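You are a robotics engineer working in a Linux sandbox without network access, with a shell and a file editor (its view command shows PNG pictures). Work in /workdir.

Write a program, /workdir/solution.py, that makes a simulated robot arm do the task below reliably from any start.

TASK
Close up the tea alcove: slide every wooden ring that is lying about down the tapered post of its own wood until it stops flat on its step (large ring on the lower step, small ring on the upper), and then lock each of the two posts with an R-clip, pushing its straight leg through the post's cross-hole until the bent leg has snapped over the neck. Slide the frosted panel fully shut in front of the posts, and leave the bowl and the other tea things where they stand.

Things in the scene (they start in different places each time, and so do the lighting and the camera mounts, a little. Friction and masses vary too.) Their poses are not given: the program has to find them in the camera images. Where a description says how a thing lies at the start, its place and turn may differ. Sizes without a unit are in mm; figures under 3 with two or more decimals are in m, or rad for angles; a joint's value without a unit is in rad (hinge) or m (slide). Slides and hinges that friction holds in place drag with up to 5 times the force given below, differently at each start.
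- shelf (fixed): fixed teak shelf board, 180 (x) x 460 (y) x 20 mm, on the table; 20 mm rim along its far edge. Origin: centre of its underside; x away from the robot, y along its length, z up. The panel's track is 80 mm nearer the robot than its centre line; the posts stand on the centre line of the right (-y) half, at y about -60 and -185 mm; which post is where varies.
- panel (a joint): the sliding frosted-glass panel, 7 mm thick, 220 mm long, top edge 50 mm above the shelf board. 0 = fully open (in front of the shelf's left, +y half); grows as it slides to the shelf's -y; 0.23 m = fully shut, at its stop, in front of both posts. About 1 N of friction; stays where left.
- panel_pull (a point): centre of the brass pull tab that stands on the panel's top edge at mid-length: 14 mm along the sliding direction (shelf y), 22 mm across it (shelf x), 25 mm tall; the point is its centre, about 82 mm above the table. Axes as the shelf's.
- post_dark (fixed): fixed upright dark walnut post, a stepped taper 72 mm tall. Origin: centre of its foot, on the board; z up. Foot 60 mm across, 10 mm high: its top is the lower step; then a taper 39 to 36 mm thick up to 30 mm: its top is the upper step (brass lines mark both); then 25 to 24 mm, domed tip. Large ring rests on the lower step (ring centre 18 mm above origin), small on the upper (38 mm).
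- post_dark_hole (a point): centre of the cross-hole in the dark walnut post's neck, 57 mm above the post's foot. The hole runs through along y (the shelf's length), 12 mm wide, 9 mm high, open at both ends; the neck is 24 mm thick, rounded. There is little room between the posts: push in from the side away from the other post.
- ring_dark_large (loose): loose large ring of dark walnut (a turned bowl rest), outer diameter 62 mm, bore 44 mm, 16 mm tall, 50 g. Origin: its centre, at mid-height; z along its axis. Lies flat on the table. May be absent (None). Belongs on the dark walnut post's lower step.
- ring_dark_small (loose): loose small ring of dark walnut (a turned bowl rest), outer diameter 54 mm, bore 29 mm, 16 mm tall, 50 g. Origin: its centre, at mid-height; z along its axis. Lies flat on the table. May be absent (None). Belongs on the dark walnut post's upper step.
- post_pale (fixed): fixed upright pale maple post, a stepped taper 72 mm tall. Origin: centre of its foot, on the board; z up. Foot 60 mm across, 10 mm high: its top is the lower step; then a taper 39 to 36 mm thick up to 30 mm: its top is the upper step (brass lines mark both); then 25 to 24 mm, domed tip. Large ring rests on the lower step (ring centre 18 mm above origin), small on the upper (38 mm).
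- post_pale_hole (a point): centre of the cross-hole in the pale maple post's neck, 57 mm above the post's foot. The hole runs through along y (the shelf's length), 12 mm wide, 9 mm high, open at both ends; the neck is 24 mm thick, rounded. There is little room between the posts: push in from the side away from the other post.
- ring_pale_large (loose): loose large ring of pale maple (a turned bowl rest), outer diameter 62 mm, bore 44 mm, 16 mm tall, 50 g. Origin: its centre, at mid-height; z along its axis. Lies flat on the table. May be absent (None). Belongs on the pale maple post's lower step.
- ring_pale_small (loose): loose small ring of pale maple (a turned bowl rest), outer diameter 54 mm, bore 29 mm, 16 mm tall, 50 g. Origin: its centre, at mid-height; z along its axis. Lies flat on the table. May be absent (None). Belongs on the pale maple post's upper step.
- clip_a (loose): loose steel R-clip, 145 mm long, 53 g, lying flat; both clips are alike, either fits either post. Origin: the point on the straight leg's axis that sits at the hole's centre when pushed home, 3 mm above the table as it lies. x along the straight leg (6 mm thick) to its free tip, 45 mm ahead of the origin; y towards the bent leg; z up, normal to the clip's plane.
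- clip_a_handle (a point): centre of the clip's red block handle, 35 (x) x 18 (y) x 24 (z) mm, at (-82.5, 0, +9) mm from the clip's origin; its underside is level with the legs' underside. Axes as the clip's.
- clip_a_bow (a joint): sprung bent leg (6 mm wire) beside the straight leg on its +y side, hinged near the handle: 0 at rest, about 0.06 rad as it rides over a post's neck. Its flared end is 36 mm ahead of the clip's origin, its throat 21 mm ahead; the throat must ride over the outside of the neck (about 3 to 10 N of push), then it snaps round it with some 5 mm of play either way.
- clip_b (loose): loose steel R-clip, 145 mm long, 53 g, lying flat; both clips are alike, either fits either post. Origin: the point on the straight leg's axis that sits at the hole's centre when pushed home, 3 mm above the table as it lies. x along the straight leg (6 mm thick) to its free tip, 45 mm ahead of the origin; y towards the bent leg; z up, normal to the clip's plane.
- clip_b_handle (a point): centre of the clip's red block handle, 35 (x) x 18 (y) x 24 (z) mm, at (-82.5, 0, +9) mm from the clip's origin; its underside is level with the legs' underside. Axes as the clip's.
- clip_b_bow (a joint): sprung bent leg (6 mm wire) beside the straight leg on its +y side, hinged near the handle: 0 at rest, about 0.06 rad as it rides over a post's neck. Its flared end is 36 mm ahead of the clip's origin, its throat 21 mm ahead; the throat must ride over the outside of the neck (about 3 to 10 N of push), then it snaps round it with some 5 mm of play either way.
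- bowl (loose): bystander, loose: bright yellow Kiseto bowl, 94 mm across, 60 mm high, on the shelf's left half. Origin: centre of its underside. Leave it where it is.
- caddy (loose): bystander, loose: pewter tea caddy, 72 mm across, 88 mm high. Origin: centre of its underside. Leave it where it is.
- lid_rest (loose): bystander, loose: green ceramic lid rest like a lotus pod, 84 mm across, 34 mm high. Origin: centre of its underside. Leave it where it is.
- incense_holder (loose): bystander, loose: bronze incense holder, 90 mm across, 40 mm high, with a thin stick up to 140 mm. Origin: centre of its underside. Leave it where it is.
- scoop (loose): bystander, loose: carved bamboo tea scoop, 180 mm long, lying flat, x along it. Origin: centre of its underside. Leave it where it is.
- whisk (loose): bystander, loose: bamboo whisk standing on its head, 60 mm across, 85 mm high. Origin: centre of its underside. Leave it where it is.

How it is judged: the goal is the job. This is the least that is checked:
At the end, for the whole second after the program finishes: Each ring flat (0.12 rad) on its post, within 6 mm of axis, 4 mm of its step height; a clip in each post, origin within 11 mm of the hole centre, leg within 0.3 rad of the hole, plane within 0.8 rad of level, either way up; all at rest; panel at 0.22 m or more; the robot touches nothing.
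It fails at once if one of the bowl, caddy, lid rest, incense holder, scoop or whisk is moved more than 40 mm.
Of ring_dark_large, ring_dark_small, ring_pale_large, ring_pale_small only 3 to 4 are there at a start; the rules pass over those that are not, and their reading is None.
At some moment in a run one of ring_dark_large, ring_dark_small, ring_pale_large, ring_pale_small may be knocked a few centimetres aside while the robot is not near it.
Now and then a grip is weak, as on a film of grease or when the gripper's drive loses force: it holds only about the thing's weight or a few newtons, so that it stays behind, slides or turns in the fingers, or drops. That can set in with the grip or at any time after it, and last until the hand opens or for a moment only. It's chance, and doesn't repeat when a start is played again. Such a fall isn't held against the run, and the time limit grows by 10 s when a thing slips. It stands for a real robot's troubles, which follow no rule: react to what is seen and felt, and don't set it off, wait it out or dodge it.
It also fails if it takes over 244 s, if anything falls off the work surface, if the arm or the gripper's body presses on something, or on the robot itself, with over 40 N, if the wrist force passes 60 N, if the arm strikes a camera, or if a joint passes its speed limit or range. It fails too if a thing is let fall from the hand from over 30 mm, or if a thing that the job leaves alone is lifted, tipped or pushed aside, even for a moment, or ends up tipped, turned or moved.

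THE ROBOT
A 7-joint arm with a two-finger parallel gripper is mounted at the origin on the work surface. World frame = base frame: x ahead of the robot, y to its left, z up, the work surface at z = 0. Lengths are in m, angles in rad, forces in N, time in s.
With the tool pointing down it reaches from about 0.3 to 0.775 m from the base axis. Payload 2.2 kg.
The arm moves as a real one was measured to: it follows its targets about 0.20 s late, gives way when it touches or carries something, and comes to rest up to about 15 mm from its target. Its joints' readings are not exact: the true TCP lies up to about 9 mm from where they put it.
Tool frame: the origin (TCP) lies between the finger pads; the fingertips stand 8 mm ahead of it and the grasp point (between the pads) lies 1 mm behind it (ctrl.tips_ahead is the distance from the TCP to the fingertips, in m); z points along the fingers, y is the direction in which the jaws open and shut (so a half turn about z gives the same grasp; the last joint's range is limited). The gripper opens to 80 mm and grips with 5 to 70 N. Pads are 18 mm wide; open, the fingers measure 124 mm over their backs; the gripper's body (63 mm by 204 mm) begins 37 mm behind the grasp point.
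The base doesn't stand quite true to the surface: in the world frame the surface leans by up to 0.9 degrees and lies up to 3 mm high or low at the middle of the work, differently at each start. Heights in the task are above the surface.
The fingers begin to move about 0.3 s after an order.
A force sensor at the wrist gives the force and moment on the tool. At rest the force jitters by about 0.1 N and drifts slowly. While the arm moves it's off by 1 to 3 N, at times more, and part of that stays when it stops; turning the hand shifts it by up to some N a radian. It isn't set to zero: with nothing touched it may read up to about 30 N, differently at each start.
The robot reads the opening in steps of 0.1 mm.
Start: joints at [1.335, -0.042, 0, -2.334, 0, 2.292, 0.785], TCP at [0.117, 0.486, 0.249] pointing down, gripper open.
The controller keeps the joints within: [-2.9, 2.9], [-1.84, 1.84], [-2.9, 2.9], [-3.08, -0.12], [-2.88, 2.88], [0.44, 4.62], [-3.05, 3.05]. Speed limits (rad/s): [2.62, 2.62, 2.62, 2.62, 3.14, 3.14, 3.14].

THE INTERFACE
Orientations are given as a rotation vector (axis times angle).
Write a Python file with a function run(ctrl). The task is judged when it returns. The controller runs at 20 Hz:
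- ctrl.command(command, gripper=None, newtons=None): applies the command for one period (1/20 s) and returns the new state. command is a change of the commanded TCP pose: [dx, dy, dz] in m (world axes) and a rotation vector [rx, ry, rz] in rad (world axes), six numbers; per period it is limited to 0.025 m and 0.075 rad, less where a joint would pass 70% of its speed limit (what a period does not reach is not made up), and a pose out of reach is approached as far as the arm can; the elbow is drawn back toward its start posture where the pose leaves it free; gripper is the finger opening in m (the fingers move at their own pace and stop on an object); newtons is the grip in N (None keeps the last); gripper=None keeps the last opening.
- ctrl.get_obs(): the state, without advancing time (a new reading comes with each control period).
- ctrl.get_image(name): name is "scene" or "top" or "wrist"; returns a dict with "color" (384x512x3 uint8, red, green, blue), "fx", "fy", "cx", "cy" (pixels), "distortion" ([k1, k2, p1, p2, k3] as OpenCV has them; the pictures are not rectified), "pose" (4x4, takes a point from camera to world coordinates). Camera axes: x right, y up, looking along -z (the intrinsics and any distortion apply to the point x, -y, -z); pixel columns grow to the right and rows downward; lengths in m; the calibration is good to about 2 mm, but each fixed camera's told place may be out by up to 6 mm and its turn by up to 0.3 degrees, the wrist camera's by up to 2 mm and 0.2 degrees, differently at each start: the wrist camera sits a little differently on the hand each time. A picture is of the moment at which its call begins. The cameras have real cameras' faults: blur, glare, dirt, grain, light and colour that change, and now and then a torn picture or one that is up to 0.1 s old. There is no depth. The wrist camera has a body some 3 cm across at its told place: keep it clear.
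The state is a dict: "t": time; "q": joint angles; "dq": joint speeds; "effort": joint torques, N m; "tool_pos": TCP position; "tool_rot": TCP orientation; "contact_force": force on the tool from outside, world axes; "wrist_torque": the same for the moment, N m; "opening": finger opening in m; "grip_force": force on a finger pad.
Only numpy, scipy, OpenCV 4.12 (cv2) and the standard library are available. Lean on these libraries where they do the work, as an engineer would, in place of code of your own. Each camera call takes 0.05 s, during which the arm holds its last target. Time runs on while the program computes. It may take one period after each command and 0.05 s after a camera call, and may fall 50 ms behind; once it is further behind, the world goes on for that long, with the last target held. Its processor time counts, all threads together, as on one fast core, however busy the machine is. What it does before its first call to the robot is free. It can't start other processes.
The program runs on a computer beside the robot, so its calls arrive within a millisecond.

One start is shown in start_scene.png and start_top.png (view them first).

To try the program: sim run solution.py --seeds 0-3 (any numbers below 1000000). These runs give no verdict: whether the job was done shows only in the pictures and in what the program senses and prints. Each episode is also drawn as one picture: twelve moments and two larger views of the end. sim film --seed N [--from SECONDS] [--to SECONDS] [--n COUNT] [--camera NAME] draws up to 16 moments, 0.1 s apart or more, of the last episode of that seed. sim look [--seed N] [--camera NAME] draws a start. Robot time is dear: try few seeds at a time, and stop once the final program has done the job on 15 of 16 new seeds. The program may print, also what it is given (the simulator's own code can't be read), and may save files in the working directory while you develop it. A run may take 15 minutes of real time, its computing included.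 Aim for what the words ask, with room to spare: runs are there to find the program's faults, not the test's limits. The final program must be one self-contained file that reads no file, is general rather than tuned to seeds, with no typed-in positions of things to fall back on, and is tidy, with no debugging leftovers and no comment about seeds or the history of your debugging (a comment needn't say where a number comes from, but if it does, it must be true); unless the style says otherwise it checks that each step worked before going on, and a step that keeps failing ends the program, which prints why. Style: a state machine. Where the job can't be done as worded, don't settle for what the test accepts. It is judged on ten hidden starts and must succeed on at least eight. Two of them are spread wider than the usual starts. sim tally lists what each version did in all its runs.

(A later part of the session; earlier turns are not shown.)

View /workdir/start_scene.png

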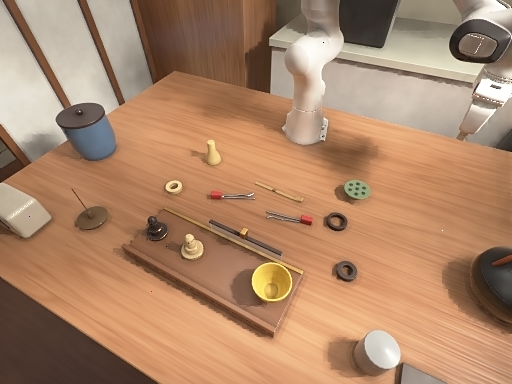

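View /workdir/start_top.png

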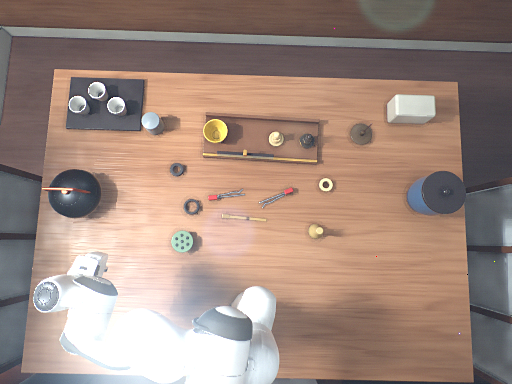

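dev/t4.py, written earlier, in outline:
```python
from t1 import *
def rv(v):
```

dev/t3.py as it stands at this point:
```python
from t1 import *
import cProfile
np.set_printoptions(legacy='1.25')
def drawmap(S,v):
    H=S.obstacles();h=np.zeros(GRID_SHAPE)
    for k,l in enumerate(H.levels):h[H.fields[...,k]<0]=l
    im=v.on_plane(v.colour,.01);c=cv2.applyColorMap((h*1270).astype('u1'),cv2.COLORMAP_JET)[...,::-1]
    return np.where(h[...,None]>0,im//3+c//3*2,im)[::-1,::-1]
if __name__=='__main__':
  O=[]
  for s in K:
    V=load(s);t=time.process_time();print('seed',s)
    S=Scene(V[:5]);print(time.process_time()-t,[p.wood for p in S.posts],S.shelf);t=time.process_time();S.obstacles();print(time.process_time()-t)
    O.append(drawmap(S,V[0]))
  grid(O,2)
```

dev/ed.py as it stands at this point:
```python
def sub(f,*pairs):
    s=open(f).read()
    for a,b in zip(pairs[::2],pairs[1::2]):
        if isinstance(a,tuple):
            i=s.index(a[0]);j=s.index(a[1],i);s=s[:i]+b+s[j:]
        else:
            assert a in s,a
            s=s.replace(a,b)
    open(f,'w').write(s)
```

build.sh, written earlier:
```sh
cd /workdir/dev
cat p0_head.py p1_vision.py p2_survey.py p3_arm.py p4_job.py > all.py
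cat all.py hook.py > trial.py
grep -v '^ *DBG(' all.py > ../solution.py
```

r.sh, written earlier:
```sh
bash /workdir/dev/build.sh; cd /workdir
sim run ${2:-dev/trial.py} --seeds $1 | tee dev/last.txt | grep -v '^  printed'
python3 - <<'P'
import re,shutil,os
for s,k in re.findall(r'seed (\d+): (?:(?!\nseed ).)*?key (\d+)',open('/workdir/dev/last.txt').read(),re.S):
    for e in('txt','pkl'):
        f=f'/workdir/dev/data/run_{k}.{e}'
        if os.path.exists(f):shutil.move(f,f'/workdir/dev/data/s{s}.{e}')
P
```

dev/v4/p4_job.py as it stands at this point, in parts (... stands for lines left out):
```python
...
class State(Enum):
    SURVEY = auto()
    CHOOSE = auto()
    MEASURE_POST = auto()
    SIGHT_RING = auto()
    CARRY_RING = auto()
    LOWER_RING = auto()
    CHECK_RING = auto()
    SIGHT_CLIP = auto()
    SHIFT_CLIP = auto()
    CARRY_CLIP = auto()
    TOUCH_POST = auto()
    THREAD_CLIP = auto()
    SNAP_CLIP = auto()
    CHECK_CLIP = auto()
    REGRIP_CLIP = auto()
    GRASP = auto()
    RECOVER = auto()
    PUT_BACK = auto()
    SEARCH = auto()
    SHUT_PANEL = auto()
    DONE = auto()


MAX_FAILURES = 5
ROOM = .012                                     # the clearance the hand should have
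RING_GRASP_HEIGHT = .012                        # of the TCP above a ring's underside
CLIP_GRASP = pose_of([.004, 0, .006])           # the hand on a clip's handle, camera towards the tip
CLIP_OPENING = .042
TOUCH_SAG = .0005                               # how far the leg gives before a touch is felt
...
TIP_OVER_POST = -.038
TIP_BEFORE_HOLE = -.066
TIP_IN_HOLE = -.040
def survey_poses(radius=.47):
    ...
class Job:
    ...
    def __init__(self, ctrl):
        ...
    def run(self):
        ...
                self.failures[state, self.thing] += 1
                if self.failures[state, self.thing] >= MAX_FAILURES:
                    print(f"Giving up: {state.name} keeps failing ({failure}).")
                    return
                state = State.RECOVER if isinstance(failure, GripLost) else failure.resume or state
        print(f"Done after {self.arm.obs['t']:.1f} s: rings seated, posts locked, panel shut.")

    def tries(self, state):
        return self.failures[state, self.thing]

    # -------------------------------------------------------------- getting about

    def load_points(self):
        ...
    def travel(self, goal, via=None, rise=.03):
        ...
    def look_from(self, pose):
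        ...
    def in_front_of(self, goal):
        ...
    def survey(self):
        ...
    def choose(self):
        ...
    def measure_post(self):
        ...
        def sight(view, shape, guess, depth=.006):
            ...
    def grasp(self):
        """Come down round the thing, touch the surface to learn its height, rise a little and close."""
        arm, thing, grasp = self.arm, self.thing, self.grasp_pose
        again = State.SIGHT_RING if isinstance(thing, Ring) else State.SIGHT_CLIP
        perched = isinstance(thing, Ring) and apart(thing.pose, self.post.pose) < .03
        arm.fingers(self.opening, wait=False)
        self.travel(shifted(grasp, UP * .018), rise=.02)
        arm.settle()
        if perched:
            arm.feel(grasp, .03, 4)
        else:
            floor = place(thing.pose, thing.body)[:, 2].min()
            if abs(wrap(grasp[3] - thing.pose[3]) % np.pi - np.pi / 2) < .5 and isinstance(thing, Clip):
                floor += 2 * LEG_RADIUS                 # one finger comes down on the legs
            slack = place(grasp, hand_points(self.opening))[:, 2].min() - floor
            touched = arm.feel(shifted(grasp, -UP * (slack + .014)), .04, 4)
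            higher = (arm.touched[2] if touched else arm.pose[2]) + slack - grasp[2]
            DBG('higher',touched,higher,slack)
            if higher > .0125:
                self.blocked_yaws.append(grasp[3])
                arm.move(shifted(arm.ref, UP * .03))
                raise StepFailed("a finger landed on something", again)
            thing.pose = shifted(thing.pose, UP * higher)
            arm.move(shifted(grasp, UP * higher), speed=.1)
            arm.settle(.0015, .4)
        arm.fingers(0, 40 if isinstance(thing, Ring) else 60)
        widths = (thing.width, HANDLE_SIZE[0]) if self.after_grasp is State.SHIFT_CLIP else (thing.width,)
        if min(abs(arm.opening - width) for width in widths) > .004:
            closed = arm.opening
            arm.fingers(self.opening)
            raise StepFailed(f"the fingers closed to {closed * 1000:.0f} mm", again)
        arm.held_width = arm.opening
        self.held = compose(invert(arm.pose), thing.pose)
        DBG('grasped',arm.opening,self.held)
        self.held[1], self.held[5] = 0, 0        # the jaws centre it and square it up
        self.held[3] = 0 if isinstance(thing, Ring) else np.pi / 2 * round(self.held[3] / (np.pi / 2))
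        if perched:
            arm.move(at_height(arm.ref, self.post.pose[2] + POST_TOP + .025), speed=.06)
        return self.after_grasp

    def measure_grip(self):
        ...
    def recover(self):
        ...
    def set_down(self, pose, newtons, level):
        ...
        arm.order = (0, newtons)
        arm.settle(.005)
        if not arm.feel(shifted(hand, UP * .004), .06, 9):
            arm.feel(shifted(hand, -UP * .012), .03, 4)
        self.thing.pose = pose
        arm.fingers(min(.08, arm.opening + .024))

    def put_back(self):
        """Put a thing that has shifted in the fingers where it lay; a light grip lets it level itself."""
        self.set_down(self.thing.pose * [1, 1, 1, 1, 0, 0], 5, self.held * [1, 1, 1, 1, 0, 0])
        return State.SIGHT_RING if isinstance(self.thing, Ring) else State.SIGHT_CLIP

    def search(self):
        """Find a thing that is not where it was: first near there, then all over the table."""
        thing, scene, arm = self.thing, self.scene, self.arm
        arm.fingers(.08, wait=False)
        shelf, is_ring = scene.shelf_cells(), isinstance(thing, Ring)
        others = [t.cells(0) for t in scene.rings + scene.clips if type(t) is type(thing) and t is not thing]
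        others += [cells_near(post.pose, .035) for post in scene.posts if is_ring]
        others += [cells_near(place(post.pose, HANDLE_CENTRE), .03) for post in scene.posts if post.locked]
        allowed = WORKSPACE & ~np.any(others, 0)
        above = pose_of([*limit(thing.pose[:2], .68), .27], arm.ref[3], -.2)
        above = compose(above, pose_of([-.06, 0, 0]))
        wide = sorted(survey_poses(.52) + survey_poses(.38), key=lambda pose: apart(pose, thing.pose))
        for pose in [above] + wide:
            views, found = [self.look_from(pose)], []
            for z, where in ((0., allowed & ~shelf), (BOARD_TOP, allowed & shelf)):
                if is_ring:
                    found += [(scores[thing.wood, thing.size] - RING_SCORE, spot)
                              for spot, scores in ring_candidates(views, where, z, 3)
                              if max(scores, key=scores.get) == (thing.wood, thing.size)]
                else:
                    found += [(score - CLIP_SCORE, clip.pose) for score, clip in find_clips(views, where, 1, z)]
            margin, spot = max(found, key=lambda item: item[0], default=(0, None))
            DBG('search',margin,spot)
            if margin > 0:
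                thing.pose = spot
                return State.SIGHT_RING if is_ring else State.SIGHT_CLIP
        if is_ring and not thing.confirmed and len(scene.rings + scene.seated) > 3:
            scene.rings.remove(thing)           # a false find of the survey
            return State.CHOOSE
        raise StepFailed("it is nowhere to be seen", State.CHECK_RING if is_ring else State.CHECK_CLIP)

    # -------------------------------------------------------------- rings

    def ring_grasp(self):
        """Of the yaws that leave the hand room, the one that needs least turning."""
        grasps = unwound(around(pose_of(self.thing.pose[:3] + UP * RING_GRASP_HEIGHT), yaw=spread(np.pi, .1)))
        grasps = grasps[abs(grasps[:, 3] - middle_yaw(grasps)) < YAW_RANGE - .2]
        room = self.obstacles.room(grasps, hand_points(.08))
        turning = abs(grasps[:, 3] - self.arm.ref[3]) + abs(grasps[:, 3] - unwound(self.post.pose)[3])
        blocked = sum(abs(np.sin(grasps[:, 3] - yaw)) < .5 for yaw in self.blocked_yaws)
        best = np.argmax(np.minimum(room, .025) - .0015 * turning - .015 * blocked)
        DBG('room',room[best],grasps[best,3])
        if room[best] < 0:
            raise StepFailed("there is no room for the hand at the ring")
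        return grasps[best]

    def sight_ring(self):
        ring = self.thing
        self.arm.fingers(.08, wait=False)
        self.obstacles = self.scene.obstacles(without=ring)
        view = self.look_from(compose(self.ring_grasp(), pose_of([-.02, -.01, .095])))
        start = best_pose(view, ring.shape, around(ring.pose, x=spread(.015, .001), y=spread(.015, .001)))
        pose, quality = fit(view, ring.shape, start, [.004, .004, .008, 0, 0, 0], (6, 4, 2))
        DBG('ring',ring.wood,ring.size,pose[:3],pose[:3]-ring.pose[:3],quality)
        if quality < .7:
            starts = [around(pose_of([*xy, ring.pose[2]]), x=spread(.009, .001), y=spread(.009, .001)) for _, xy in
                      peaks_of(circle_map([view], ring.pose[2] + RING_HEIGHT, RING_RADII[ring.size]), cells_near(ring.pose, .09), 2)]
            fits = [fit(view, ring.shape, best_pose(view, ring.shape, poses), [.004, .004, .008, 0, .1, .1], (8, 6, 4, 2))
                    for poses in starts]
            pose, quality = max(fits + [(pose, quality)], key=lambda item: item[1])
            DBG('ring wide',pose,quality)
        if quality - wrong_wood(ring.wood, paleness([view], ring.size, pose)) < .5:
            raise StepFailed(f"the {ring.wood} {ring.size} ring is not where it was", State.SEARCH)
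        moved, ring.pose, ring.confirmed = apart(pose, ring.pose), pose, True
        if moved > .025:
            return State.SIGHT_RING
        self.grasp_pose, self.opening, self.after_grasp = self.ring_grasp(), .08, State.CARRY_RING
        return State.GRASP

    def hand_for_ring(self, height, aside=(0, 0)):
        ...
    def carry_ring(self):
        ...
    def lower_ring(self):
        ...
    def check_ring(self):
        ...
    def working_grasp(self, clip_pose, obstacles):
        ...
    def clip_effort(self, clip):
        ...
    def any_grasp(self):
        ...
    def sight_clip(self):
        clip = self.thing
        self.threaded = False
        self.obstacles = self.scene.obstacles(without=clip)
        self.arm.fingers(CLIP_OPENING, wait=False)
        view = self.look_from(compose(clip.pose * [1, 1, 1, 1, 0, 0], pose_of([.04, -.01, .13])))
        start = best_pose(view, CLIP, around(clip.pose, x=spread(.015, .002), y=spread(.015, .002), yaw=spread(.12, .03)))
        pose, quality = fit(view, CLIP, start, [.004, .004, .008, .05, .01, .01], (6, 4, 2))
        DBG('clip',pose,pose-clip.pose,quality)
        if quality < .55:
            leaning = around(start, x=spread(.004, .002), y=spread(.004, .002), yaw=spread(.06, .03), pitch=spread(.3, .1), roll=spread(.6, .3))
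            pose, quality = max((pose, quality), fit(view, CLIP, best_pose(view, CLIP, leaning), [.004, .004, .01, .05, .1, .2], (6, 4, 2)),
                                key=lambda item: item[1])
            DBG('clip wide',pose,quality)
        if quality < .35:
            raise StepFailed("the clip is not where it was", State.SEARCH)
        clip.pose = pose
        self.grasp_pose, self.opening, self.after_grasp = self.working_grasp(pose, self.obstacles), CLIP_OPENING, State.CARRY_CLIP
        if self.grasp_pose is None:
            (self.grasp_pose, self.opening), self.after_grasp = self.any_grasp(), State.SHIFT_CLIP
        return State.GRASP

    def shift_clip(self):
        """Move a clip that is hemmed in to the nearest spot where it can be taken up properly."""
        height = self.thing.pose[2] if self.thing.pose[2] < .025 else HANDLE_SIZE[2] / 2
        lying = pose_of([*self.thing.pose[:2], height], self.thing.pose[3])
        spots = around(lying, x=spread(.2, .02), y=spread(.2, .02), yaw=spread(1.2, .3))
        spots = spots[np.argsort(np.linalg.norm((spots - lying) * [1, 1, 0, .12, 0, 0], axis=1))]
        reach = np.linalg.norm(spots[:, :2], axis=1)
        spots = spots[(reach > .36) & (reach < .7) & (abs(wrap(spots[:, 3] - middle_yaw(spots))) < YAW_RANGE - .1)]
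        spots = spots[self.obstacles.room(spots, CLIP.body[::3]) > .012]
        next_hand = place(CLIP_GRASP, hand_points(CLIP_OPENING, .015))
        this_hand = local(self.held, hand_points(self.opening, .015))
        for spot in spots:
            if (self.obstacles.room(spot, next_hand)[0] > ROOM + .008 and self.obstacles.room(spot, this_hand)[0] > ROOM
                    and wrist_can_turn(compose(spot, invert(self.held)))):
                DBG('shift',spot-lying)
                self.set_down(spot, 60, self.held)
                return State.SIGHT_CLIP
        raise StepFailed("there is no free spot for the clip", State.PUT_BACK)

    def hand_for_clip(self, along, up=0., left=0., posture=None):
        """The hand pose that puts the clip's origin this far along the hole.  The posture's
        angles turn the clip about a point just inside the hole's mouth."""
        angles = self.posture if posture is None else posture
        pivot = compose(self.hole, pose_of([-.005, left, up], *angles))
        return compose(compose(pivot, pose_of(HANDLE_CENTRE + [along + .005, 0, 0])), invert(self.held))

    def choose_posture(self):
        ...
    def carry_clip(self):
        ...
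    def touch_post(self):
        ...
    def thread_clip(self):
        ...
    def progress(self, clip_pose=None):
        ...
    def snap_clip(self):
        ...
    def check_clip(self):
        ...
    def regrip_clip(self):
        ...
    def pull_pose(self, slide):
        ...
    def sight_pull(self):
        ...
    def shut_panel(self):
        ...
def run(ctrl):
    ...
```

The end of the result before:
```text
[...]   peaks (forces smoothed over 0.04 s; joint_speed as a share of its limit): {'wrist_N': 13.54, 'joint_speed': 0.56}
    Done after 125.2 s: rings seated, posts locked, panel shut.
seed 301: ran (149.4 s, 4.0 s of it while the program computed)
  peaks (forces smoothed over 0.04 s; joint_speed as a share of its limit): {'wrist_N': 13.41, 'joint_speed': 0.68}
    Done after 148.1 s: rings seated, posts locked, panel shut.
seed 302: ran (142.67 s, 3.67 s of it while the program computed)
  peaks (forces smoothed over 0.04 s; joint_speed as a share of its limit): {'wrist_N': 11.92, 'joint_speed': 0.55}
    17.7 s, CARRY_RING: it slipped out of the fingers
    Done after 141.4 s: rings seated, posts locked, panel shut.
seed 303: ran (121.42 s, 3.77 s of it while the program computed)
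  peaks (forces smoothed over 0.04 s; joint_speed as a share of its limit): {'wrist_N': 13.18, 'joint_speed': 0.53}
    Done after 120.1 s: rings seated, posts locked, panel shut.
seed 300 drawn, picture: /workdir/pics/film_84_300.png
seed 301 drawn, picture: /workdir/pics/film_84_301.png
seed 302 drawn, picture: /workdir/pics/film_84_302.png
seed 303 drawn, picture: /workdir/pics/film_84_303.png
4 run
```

```bash
cd /workdir/dev; bash r.sh 304-307 solution.py; md5sum ../solution.py
```

```text
seed 304: ran (124.59 s, 3.24 s of it while the program computed)
  peaks (forces smoothed over 0.04 s; joint_speed as a share of its limit): {'wrist_N': 12.97, 'joint_speed': 0.54}
    Done after 123.3 s: rings seated, posts locked, panel shut.
seed 305: ran (26.85 s, 2.15 s of it while the program computed)
  peaks (forces smoothed over 0.04 s; joint_speed as a share of its limit): {'wrist_N': 10.86, 'joint_speed': 0.55}
    25.3 s, SIGHT_RING: there is no room for the hand at the ring
    25.3 s, SIGHT_RING: there is no room for the hand at the ring
    25.3 s, SIGHT_RING: there is no room for the hand at the ring
    25.3 s, SIGHT_RING: there is no room for the hand at the ring
    25.3 s, SIGHT_RING: there is no room for the hand at the ring
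    Giving up: SIGHT_RING keeps failing (there is no room for the hand at the ring).
seed 306: ran (124.0 s, 3.1 s of it while the program computed)
  peaks (forces smoothed over 0.04 s; joint_speed as a share of its limit): {'wrist_N': 12.92, 'joint_speed': 0.55}
    Done after 122.7 s: rings seated, posts locked, panel shut.
seed 307: ran (132.73 s, 3.38 s of it while the program computed)
  peaks (forces smoothed over 0.04 s; joint_speed as a share of its limit): {'wrist_N': 13.82, 'joint_speed': 0.55}
    98.1 s, CARRY_CLIP: it slipped out of the fingers
    Done after 131.4 s: rings seated, posts locked, panel shut.
seed 304 drawn, picture: /workdir/pics/film_88_304.png
seed 305 drawn, picture: /workdir/pics/film_88_305.png
seed 306 drawn, picture: /workdir/pics/film_88_306.png
seed 307 drawn, picture: /workdir/pics/film_88_307.png
4 run
df3f17390038b5bc031fcb3e4a7c4ffb  ../solution.py
```

View /workdir/pics/film_88_305.png

```bash
cd /workdir/dev; export OMP_NUM_THREADS=1 OPENBLAS_NUM_THREADS=1; (cat trial.py; cat <<'P'
def _choose(self): raise SystemError('survey only')
Job.choose=_choose
P
) > f3.py; bash r.sh 305 dev/f3.py | head -3; head -7 data/s305.txt | cut -c1-200; cat > t12.py <<'P'
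import sys
from t4 import *
from t3 import drawmap
O=[]
for s in sys.argv[1:]:
    F,L,V=pickle.load(open(f'data/s{s}.pkl','rb'));W=[rv(v) for v in V[:5]];S=Scene(W)
    print([(r.wood,r.size,r.pose[:2]) for r in S.rings],S.shelf,S.slide)
    O+=[cv2.resize(drawmap(S,W[0]),None,fx=1.28,fy=1.2)]+[w.colour for w in W]
grid(O,2)
P
python3 t12.py 305 | tail -1
```

View /workdir/m.png

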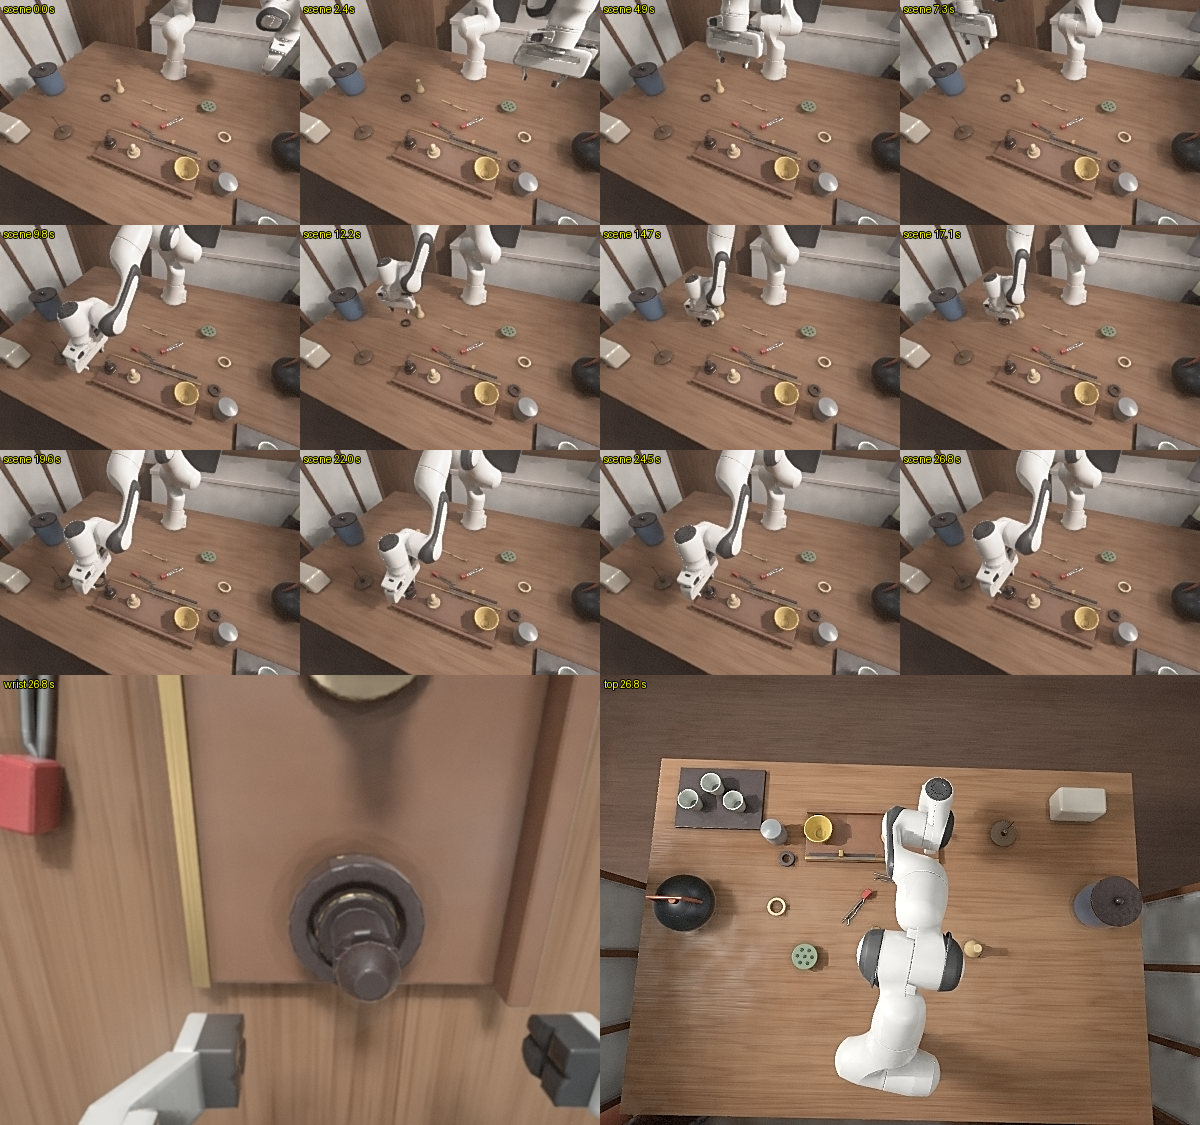

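```text
seed 305: ran (9.43 s, 1.73 s of it while the program computed)
  peaks (forces smoothed over 0.04 s; joint_speed as a share of its limit): {'wrist_N': 2.43, 'joint_speed': 0.36}
    key 26214
STATE SURVEY 0.1
rings [(('pale', 'large'), 0.78), (('dark', 'small'), 0.73), (('dark', 'large'), 0.71), (('pale', 'small'), 0.3)] [[0.41, 0.24, 0.78, 0.45], [0.52, 0.73, -0.0, 0.26], [0.71, 0.58, 0.21, -0.02], [0.02,
clips [0.82, 0.85, 0.18]
lid rest [(1.18, array([0.255, 0.295])), (0.64, array([ 0.7025, -0.3525]))]
caddy [(0.99, array([0.6725, 0.41  ])), (0.49, array([0.7525, 0.475 ]))]
incense holder [(0.79, array([ 0.7075, -0.375 ])), (0.48, array([ 0.3  , -0.265]))]
whisk [(0.83, array([ 0.3075, -0.2525])), (0.48, array([0.7225, 0.495 ]))]
[('pale', 'large', array([0.435, 0.4  ])), ('dark', 'small', array([0.6 , 0.37])), ('dark', 'large', array([ 0.4025, -0.3175]))] [0.685  0.0738 0.     0.     0.     0.    ] 0.013000000000000001
```

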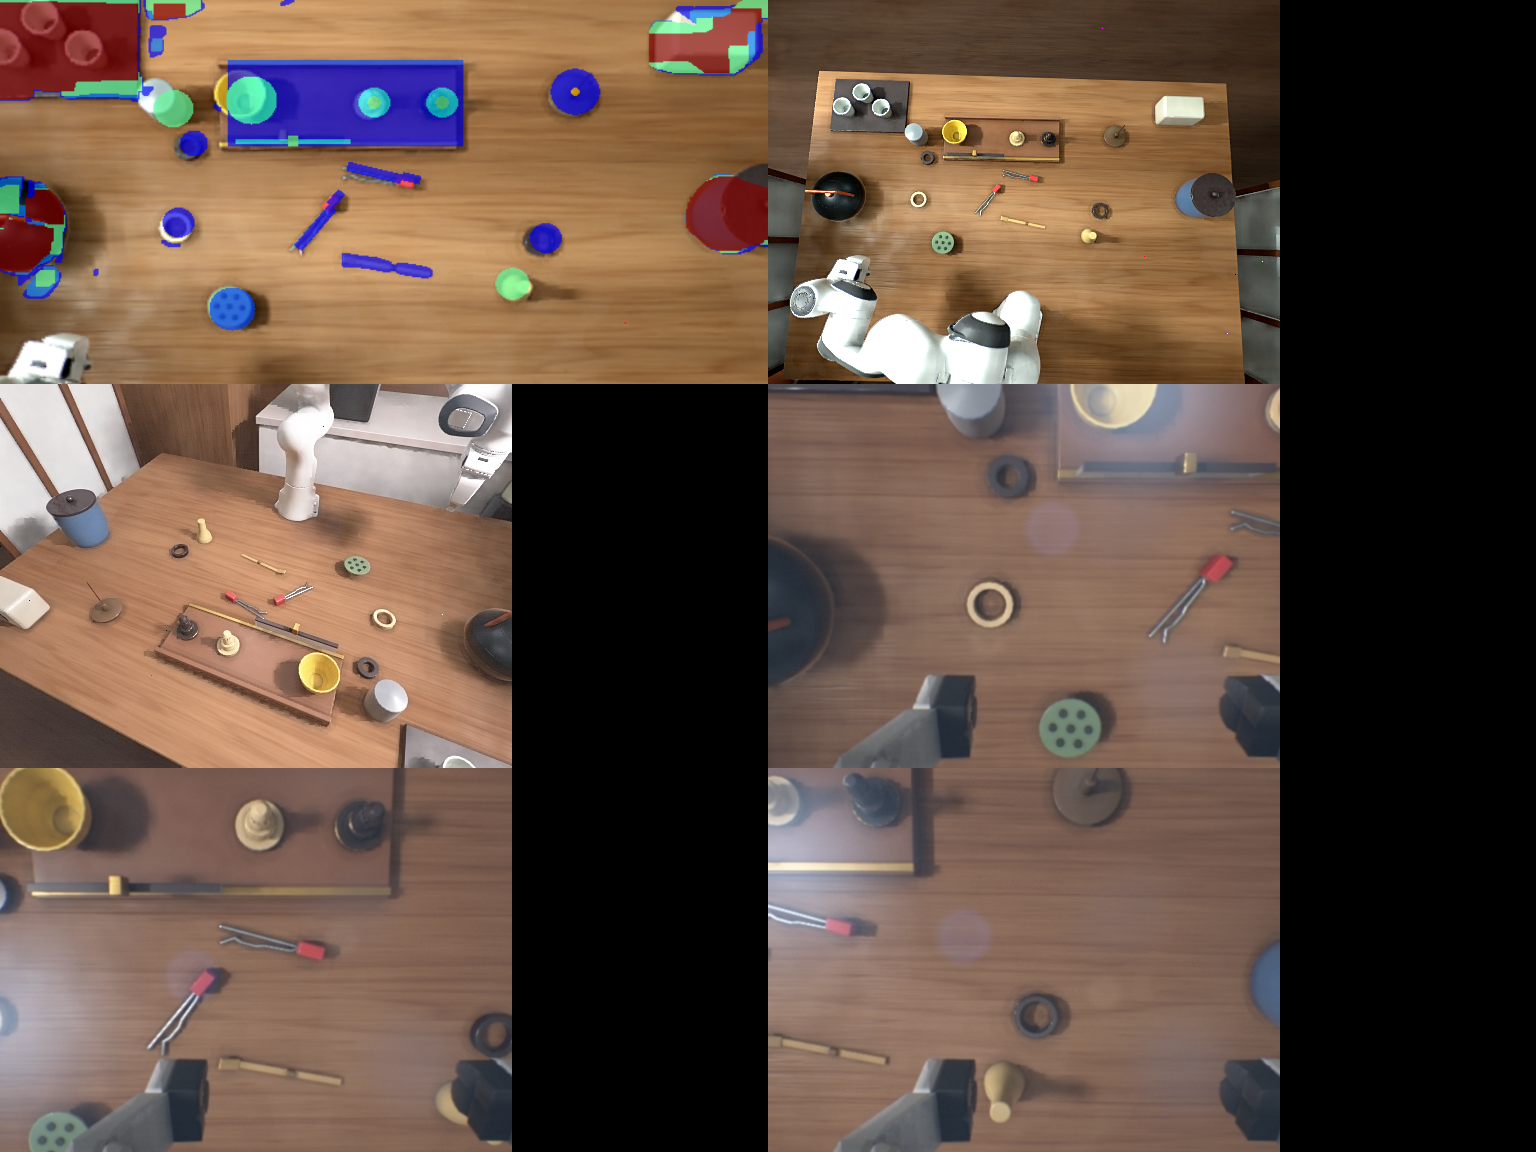

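```bash
cd /workdir/dev; export OMP_NUM_THREADS=1 OPENBLAS_NUM_THREADS=1; python3 - <<'P'
from ed import sub
sub('p4_job.py',
"    SHIFT_CLIP = auto()\n","",
"    GRASP = auto()\n","    GRASP = auto()\n    SHIFT = auto()\n",
("    def shift_clip(self):","    def hand_for_clip"),"",
"    def put_back(self):",'''    def shift(self):
        """Move a thing that is hemmed in to where it can be taken up properly."""
        self.set_down(self.held, self.arm.order[1])
        return self.sight_again

    def put_back(self):''',
"        return State.SIGHT_RING if isinstance(self.thing, Ring) else State.SIGHT_CLIP\n","        return self.sight_again\n",
"                return State.SIGHT_RING if is_ring else State.SIGHT_CLIP\n","                return self.sight_again\n",
"        again = State.SIGHT_RING if isinstance(thing, Ring) else State.SIGHT_CLIP\n","",
'something", again)','something", self.sight_again)','mm", again)','mm", self.sight_again)',
"    def tries(self, state):",'''    @property
    def sight_again(self):
        return State.SIGHT_RING if isinstance(self.thing, Ring) else State.SIGHT_CLIP

    def tries(self, state):''',
"widths = (thing.width, HANDLE_SIZE[0]) if self.after_grasp is State.SHIFT_CLIP else (thing.width,)",
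"widths = HANDLE_SIZE[:2] if isinstance(thing, Clip) and self.after_grasp is State.SHIFT else [thing.width]",
"State.SHIFT_CLIP","State.SHIFT",
('    def ring_grasp(self):','    def sight_ring'),'''    def ring_grasp(self):
        """Of the grasps that leave the hand room, the one that needs least turning and leaning, and that room."""
        centre, points = pose_of(self.thing.pose[:3] + UP * RING_GRASP_HEIGHT), hand_points(.08)
        options = []
        for pitch in (0, -.22, .22, -.42, .42, -.6):       # leaning further forward would take the camera too low
            grasps = unwound(around(centre, yaw=spread(np.pi, .1), pitch=[pitch]))
            grasps = grasps[abs(grasps[:, 3] - middle_yaw(grasps)) < YAW_RANGE - .2]
            room = self.obstacles.room(grasps, points)
            turning = abs(grasps[:, 3] - self.arm.ref[3]) + abs(grasps[:, 3] - unwound(self.post.pose)[3])
            awkward = (.0015 * turning + .015 * self.times_blocked(grasps[:, 3]) + .02 * abs(pitch)
                       + 2 * np.array([beyond_reach(grasp) for grasp in grasps]))
            options += zip(np.minimum(room, .025) - 2 * np.maximum(ROOM - room, 0) - awkward, grasps, room)
            _, grasp, room = max(options, key=lambda option: option[0])
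            if room > ROOM:
                break
        DBG('room',room,grasp[3:])
        return grasp, room

''',
"        view = self.look_from(compose(self.ring_grasp(), pose_of([-.02, -.01, .095])))\n",
"        upright = self.ring_grasp()[0] * [1, 1, 1, 1, 0, 0]\n        view = self.look_from(compose(upright, pose_of([-.02, -.01, .095])))\n",
"        self.grasp_pose, self.opening, self.after_grasp = self.ring_grasp(), .08, State.CARRY_RING\n",
'''        self.grasp_pose, room = self.ring_grasp()
        if room < .002:
            raise StepFailed("there is no room for the hand at the ring")
        self.opening, self.after_grasp = .08, State.CARRY_RING if abs(self.grasp_pose[4]) < .25 else State.SHIFT
''',
)
P
bash build.sh; cat > t13.py <<'P'
from t4 import rv
import pickle,types,time,numpy as np,all as A
L=[];A.DBG=lambda *a:L.append(a)
import t4
F,_,V=pickle.load(open('data/s305.pkl','rb'));S0=t4.Scene([rv(v) for v in V[:5]])
S=A.Scene.__new__(A.Scene);S.__dict__=S0.__dict__
J=A.Job.__new__(A.Job);J.scene=S;J.blocked_yaws=[];J.post=S.outer;J.arm=types.SimpleNamespace(ref=A.pose_of([.5,0,.2],1.5))
r=S.rings[1];J.thing=r;J.obstacles=S.obstacles(without=r);t=time.process_time();print(J.ring_grasp(),time.process_time()-t)
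for p in(.42,-.6):print(p,A.place(A.pose_of([0,0,.012],0,p),A.hand_points(.08)[A.hand_points(.08)[:,2]>=.038])[:,2].min())
ys=np.arange(.25,.47,.02);print('     ',ys.round(2))
for x in np.arange(.66,.52,-.02):
    row=[]
    for y in ys:
        r.pose=A.pose_of([x,y,0])
        if J.obstacles.room(r.pose,A.circle(12)*.027)[0]<=0:row.append('   #    ');continue
        g,room=J.ring_grasp();row.append(f'{room*1e3:3.0f}/{g[4]:4.1f}')
    print(round(x,2),*row)
P
python3 t13.py | tail -12
```

```text
(array([ 0.6  ,  0.37 ,  0.012, -0.2  , -0.6  ,  0.   ]), 0.0095053185) 0.018180936999999897
0.42 0.032613538079640875
-0.6 0.02557651545462416
      [0.25 0.27 0.29 0.31 0.33 0.35 0.37 0.39 0.41 0.43 0.45]
0.66    #        #        #        #        #        #        #        #        #        #        #    
0.64    #        #        #        #        #       2/-0.4    #        #        #        #        #    
0.62    #        #        #        #        #       2/-0.4  -2/-0.4    #        #        #      13/ 0.4
0.6    #        #        #        #        #       2/-0.4  10/-0.6  12/ 0.4  12/ 0.2  15/ 0.2  12/ 0.0
0.58    #        #        #        #      13/-0.4  14/ 0.4  16/ 0.2  13/ 0.0  17/ 0.0  17/ 0.0  19/ 0.0
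0.56  13/-0.2  15/-0.2  16/-0.2  12/ 0.0  18/ 0.0  23/ 0.0  25/ 0.0  29/ 0.0  26/ 0.0  25/ 0.0  25/ 0.0
0.54  25/ 0.0  25/ 0.0  25/ 0.0  25/ 0.0  30/ 0.0  33/ 0.0  32/ 0.0  32/ 0.0  25/ 0.0  25/ 0.0  25/ 0.0
0.52  25/ 0.0  25/ 0.0  25/ 0.0  25/ 0.0  25/ 0.0  23/ 0.0  25/ 0.0  25/ 0.0  25/ 0.0  25/ 0.0  26/ 0.0
```

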